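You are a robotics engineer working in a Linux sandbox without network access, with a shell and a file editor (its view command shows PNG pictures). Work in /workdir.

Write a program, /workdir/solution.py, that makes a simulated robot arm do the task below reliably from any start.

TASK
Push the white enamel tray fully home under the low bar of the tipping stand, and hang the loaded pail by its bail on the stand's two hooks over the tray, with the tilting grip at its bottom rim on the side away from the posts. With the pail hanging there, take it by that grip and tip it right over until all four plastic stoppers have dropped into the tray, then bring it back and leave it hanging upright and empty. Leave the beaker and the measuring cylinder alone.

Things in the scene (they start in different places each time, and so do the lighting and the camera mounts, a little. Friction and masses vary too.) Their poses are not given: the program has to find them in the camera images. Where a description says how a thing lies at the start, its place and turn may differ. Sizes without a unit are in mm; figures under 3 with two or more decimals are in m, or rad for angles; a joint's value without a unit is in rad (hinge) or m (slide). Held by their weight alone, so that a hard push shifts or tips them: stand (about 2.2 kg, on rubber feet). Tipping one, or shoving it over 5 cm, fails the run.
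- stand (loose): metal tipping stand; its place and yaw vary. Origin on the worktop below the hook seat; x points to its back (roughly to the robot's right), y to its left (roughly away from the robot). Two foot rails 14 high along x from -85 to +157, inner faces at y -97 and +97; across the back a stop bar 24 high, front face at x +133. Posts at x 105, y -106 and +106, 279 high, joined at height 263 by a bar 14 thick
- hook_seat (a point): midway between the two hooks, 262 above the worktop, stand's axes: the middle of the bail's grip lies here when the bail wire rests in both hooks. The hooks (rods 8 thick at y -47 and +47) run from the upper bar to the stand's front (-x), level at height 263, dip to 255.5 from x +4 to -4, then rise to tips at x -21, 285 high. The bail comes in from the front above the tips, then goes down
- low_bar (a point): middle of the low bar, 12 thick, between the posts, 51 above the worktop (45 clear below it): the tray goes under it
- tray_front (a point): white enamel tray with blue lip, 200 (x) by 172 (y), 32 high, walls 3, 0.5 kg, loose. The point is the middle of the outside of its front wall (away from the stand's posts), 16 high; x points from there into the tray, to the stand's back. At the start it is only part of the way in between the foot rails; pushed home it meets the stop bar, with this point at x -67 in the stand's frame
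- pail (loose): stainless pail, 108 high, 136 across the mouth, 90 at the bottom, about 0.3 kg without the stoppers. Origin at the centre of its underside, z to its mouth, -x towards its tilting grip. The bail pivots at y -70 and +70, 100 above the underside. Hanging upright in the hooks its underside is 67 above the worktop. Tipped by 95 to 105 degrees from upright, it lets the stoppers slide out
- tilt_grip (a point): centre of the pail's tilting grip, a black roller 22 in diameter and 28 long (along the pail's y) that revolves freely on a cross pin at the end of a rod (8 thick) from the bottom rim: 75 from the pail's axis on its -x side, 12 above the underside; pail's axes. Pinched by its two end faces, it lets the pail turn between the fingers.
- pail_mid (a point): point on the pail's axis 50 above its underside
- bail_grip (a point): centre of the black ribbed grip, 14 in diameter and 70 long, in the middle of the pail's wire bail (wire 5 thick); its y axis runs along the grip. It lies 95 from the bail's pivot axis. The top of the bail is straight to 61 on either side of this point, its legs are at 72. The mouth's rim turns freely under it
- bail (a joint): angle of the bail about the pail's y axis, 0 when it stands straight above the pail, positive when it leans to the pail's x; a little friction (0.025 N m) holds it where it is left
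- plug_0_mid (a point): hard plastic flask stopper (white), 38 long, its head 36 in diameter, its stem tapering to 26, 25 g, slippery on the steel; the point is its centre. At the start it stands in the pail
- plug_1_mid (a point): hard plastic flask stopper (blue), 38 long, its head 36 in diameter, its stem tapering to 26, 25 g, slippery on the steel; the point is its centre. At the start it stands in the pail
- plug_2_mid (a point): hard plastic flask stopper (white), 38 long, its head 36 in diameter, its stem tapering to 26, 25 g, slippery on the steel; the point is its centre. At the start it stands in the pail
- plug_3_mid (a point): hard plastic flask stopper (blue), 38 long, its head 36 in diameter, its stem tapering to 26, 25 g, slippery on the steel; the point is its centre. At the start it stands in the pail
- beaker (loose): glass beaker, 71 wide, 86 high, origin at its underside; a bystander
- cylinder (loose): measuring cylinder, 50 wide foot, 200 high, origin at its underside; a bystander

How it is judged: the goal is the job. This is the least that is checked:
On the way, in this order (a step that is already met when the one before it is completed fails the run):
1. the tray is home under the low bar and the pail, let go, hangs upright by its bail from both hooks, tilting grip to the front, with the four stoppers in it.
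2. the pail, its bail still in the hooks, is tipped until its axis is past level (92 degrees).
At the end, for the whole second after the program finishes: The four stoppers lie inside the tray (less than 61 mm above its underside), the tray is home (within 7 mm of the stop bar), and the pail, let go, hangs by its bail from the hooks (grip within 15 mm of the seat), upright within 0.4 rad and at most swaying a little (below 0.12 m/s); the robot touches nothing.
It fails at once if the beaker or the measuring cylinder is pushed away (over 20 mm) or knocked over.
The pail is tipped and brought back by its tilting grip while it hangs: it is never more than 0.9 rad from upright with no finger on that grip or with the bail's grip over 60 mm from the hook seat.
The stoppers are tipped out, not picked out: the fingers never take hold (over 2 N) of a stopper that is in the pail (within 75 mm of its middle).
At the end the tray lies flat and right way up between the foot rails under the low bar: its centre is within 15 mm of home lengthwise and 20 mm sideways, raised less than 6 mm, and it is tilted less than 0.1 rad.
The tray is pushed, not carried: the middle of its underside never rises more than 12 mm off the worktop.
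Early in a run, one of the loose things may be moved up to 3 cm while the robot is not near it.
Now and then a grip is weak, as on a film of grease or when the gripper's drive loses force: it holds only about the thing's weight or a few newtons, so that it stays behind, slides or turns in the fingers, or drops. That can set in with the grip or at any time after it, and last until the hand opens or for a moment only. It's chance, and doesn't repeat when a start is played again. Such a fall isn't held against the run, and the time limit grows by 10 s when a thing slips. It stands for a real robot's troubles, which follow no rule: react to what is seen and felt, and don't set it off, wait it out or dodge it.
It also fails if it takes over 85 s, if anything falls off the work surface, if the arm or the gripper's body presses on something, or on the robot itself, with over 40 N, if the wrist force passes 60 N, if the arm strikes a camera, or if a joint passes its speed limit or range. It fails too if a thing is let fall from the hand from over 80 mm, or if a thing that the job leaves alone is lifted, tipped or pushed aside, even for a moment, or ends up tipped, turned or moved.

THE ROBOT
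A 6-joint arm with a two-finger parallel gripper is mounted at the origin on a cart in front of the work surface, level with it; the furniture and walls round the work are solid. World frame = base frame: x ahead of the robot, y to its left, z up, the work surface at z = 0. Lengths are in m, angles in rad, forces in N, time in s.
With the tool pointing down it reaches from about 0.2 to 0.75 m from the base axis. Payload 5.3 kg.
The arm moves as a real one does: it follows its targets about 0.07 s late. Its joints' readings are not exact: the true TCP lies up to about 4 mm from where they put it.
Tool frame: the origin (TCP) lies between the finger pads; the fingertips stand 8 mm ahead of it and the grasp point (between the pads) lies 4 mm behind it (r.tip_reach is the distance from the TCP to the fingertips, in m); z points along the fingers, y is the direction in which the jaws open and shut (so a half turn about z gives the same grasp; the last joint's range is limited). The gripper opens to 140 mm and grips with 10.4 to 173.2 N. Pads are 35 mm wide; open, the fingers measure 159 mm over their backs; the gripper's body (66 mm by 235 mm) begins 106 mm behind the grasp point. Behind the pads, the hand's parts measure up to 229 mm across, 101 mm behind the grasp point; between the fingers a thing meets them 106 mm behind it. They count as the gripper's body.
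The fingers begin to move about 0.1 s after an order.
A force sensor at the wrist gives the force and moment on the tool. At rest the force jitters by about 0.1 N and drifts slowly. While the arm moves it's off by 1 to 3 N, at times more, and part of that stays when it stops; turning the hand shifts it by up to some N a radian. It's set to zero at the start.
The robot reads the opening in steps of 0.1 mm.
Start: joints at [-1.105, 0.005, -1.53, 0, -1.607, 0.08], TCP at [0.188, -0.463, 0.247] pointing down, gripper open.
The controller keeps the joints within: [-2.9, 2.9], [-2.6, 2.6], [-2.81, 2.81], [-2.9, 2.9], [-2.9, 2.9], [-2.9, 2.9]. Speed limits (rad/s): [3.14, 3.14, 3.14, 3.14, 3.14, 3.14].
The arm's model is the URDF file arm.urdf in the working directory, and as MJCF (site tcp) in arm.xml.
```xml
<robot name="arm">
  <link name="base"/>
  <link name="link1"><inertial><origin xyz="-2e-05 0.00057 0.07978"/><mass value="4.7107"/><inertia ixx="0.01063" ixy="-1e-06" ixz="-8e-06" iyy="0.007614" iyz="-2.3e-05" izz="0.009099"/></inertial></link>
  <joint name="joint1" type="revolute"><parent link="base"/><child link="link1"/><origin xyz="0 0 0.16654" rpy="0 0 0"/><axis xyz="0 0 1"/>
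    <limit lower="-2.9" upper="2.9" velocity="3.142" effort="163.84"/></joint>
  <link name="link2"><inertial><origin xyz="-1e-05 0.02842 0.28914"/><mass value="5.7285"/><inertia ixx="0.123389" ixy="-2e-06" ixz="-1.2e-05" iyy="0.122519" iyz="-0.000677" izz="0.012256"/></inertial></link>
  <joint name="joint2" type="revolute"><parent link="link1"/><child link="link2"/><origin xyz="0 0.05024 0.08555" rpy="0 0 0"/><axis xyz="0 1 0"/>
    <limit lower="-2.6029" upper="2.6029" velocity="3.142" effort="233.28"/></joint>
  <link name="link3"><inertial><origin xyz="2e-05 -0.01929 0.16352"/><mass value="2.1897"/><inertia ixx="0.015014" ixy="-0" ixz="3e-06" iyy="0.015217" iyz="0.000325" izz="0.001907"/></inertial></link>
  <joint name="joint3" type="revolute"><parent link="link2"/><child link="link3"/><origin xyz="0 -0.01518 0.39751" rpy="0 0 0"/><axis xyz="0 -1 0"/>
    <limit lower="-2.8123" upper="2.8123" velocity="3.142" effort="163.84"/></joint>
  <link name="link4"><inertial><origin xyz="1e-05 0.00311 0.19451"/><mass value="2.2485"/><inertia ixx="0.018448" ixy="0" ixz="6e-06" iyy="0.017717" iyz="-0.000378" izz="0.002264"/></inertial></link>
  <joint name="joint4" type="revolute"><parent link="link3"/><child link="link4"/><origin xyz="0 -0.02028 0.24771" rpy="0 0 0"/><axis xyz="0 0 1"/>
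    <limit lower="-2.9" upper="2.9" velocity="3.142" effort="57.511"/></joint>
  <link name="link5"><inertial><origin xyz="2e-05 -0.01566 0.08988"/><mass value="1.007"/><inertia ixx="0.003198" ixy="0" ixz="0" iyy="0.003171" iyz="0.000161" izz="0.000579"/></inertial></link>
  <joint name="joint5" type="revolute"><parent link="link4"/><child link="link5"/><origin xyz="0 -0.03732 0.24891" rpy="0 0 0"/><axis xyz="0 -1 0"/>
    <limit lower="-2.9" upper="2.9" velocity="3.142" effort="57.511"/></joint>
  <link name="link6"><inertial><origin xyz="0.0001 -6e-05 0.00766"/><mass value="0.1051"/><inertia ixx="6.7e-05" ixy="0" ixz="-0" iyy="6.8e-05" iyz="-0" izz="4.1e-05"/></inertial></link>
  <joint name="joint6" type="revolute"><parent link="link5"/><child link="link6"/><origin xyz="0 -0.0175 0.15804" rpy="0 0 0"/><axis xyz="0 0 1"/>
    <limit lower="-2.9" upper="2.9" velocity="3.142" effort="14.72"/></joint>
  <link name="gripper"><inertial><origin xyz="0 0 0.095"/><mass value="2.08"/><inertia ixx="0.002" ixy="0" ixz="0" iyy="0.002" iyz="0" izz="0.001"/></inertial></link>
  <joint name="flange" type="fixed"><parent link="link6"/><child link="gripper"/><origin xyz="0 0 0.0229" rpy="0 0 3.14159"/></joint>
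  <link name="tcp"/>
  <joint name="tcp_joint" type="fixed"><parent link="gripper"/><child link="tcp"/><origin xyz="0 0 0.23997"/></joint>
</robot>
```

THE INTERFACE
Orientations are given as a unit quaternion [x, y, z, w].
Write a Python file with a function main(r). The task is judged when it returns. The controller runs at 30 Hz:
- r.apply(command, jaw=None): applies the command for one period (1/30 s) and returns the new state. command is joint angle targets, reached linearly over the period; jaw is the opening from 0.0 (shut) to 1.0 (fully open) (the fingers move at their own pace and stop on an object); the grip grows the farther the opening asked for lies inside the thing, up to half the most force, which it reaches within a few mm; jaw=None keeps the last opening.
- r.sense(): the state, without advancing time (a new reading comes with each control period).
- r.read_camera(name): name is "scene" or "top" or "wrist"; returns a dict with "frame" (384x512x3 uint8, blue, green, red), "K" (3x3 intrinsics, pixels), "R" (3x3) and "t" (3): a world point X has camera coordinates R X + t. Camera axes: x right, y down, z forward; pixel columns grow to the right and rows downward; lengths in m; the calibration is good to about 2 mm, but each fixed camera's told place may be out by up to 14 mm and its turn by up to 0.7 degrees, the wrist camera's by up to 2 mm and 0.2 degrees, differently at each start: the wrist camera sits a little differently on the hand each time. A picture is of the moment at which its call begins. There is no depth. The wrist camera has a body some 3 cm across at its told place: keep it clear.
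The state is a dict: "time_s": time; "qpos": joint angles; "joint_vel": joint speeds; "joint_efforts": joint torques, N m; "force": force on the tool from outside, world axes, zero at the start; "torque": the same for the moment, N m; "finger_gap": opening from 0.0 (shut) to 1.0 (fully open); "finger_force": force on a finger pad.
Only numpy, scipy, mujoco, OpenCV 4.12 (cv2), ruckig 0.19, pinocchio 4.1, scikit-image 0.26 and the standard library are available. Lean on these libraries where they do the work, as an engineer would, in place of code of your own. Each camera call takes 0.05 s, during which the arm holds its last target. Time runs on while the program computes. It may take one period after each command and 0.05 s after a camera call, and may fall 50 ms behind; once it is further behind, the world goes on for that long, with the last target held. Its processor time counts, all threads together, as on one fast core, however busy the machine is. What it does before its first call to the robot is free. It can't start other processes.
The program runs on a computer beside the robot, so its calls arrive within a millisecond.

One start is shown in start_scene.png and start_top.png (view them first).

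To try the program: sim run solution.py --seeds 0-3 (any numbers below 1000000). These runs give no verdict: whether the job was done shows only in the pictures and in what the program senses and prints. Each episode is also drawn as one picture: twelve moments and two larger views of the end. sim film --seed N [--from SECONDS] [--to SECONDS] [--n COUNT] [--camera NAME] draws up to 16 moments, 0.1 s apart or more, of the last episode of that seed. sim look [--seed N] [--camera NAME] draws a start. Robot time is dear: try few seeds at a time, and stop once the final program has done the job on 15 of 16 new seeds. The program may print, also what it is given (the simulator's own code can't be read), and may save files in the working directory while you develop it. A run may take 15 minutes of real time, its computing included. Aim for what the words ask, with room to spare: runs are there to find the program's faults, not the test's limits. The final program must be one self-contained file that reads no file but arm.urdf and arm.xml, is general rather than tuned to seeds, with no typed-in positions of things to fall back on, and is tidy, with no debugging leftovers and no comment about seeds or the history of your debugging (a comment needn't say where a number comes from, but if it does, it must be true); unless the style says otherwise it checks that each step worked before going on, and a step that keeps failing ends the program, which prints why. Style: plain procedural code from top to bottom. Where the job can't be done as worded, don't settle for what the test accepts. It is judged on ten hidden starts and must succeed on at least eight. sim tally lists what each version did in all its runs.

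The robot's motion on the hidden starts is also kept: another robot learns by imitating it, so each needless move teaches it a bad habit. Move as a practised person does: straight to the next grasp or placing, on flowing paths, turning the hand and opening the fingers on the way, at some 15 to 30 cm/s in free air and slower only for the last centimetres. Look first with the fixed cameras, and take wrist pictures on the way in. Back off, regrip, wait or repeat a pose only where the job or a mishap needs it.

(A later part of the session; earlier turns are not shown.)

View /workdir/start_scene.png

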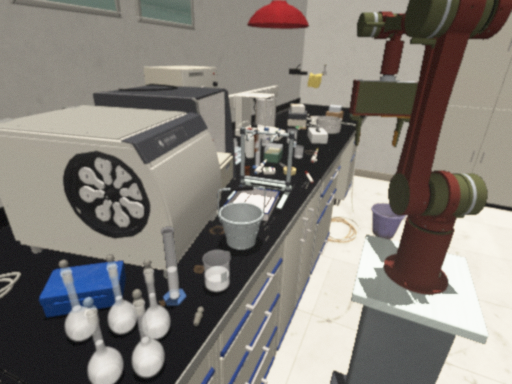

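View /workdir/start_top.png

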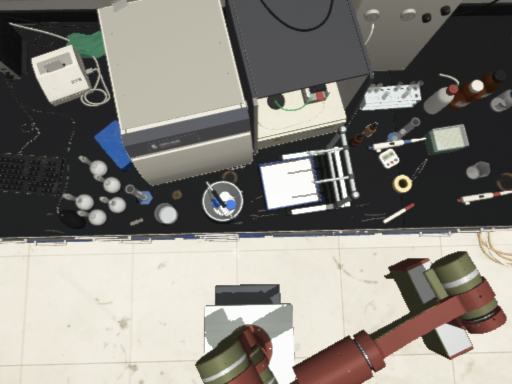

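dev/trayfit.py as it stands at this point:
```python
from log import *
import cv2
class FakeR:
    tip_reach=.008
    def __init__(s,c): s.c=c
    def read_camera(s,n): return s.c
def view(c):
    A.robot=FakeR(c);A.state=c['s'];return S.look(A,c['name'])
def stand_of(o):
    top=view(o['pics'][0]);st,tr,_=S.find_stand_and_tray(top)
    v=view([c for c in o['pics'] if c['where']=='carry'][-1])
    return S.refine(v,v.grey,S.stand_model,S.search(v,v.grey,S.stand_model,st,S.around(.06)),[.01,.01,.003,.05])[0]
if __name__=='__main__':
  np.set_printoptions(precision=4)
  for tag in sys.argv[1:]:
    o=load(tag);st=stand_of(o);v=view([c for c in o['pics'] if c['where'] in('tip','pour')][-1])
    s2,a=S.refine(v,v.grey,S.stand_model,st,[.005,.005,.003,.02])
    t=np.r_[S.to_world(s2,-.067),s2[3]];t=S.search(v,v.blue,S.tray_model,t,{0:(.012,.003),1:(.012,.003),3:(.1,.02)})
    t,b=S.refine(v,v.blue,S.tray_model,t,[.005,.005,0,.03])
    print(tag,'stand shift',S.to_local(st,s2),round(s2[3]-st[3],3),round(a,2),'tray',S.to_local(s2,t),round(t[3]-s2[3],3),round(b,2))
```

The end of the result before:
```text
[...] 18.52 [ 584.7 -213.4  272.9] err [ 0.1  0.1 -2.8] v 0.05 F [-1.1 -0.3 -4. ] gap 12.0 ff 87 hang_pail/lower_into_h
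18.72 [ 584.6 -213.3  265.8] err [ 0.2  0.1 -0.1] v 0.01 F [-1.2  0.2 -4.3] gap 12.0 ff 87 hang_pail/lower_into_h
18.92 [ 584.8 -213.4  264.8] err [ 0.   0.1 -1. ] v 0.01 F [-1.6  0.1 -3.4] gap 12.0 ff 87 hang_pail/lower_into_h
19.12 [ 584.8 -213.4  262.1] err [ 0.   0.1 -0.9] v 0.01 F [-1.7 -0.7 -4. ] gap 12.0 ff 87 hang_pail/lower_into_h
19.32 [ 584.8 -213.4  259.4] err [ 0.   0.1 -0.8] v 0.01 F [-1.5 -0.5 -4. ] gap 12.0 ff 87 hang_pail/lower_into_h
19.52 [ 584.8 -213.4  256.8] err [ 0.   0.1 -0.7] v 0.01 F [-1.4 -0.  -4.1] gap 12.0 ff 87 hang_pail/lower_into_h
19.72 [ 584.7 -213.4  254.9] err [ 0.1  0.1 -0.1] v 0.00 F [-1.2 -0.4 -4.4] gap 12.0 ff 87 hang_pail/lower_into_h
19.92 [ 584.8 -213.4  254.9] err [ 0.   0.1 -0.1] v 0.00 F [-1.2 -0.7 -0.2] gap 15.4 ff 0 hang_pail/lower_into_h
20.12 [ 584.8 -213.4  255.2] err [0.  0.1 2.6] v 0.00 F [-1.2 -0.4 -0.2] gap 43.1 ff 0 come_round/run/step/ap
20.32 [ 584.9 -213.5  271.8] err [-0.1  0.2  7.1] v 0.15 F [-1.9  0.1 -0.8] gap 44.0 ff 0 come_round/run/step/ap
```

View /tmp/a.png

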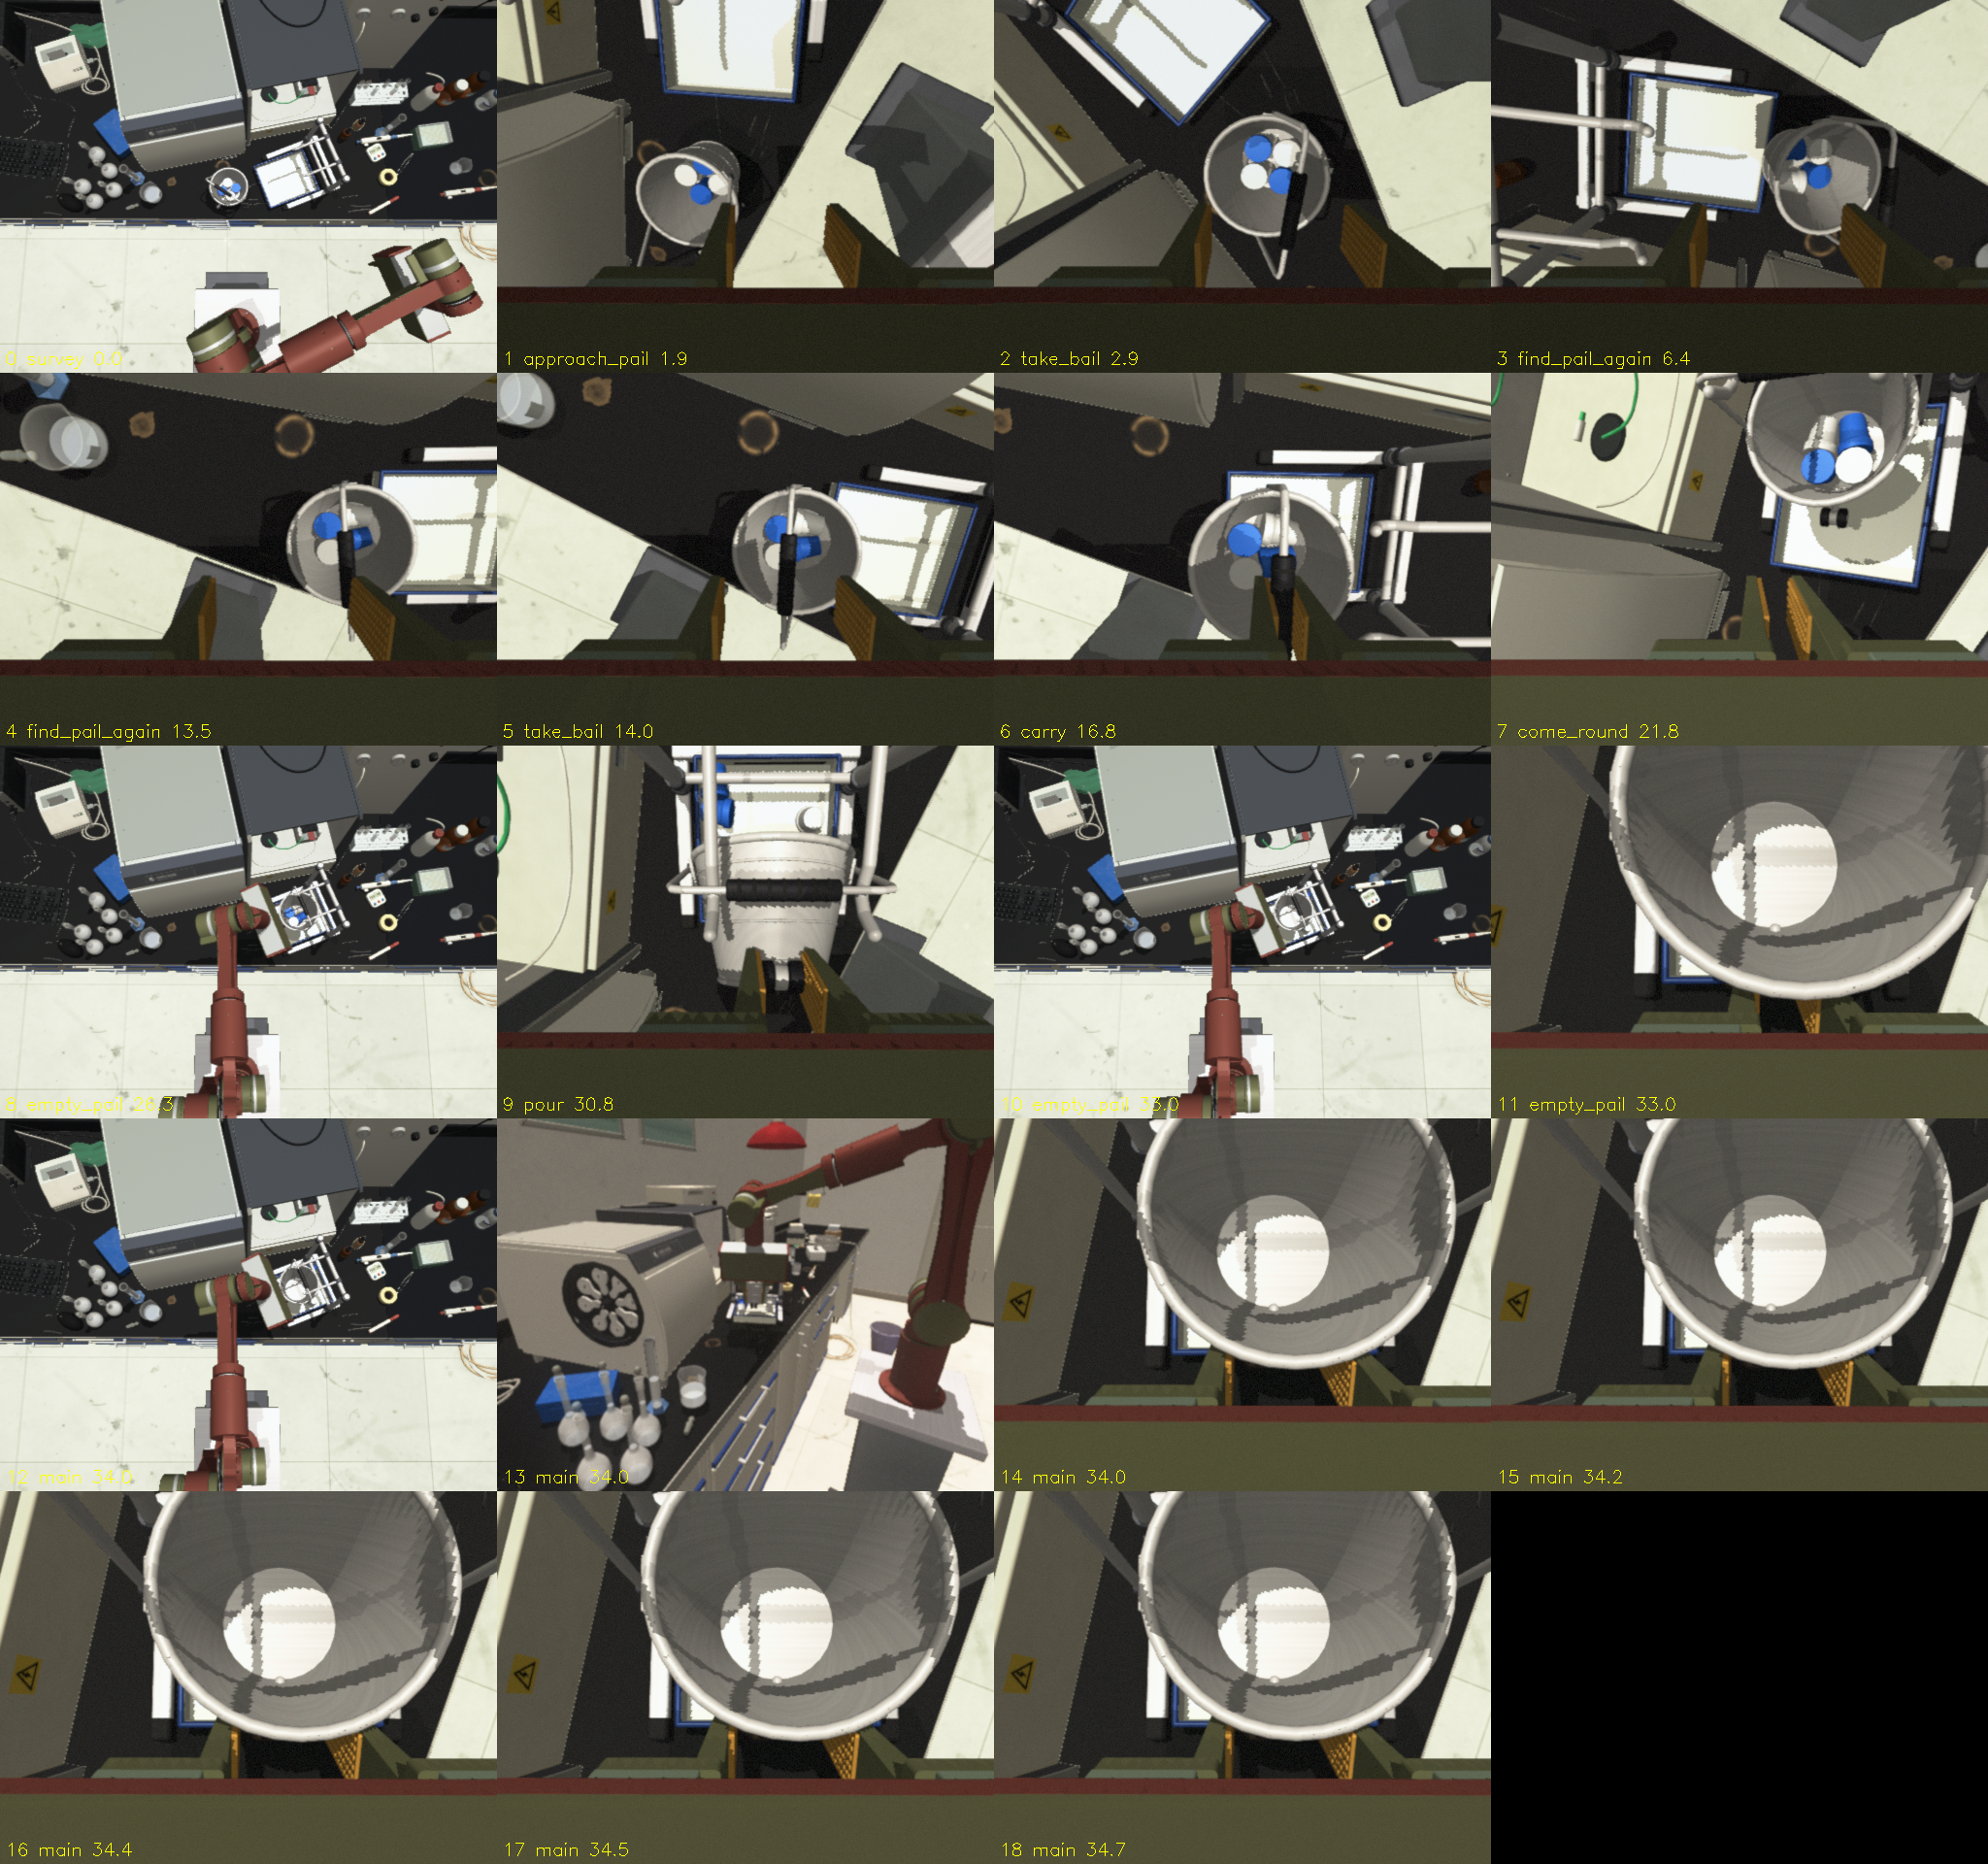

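```bash
cd /workdir/dev; cat > lean.py <<'E'
from trayfit import *
np.set_printoptions(precision=3)
ims=[]
for tag,k in(('27407842660',0),('27347193024',0),('22118063965',0),('27407842660',1)):
    o=load(tag);c=[c for c in o['pics'] if c['where']=='find_pail_again'][k];v=view(c)
    g=np.array([.514,-.033,.1,-1.07,0,0]);q=S.search(v,v.grey,S.rim_model,g,S.around(.02));q,a=S.refine(v,v.grey,S.rim_model,q,[.01,.01,.002,0,0,0])
    print(tag,q,a,v.eye)
    im=cv2.resize(c['frame'],None,fx=4,fy=4,interpolation=cv2.INTER_CUBIC);im=cv2.LUT(im,(255*(np.arange(256)/255)**.6).astype('u1'))
    for l0,col in((-.5,(0,255,0)),(-1.1,(0,255,255)),(-1.8,(0,0,255))):
        p=S.search(v,v.grey,S.bail_model,np.r_[q[:4],l0,0],{3:(.8,.05),4:(.3,.03)});sc=np.nansum(S.contrast(v,v.grey,S.bail_model(p[None])))
        p2,b=S.refine(v,v.grey,S.pail_model,p,[.005,.005,.002,.1,.1,0]);print('   ',p[3:5],round(sc,1),p2,round(b,2))
        for r in S.pail_model(p2[None])[0]:
            u=S.project(v,((r[:3]+r[3:6])/2)[None])[0][0]*4+1.5;cv2.circle(im,tuple(u.astype(int)),2,col,-1)
    ims.append(im[350:1150,1000:1900])
cv2.imwrite('/tmp/a.png',tile(ims,2))
E
python3 lean.py
```

View /tmp/a.png

```text
27407842660 [ 0.514 -0.032  0.101 -1.07   0.     0.   ] 0.38936364310128346 [ 0.485 -0.169  0.501]
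    [-1.17 -0.41] 12.6 [ 0.513 -0.033  0.102 -1.067 -0.496  0.   ] 0.42
    [-0.27 -1.04] 7.8 [ 0.515 -0.031  0.101 -0.211 -0.995  0.   ] 0.29
    [-1.17 -1.83] 15.3 [ 0.516 -0.031  0.101 -1.095 -1.863  0.   ] 0.49
Traceback (most recent call last):
  File "/workdir/dev/lean.py", line 5, in <module>
    o=load(tag);c=[c for c in o['pics'] if c['where']=='find_pail_again'][k];v=view(c)
  File "/workdir/dev/show.py", line 4, in load
    def load(tag=''): return pickle.load(open(sorted(glob.glob('/workdir/data/run_*%s.pkl'%tag))[-1],'rb'))
                                              ~~~~~~~~~~~~~~~~~~~~~~~~~~~~~~~~~~~~~~~~~~~~~~~~~~^^^^
IndexError: list index out of range
```

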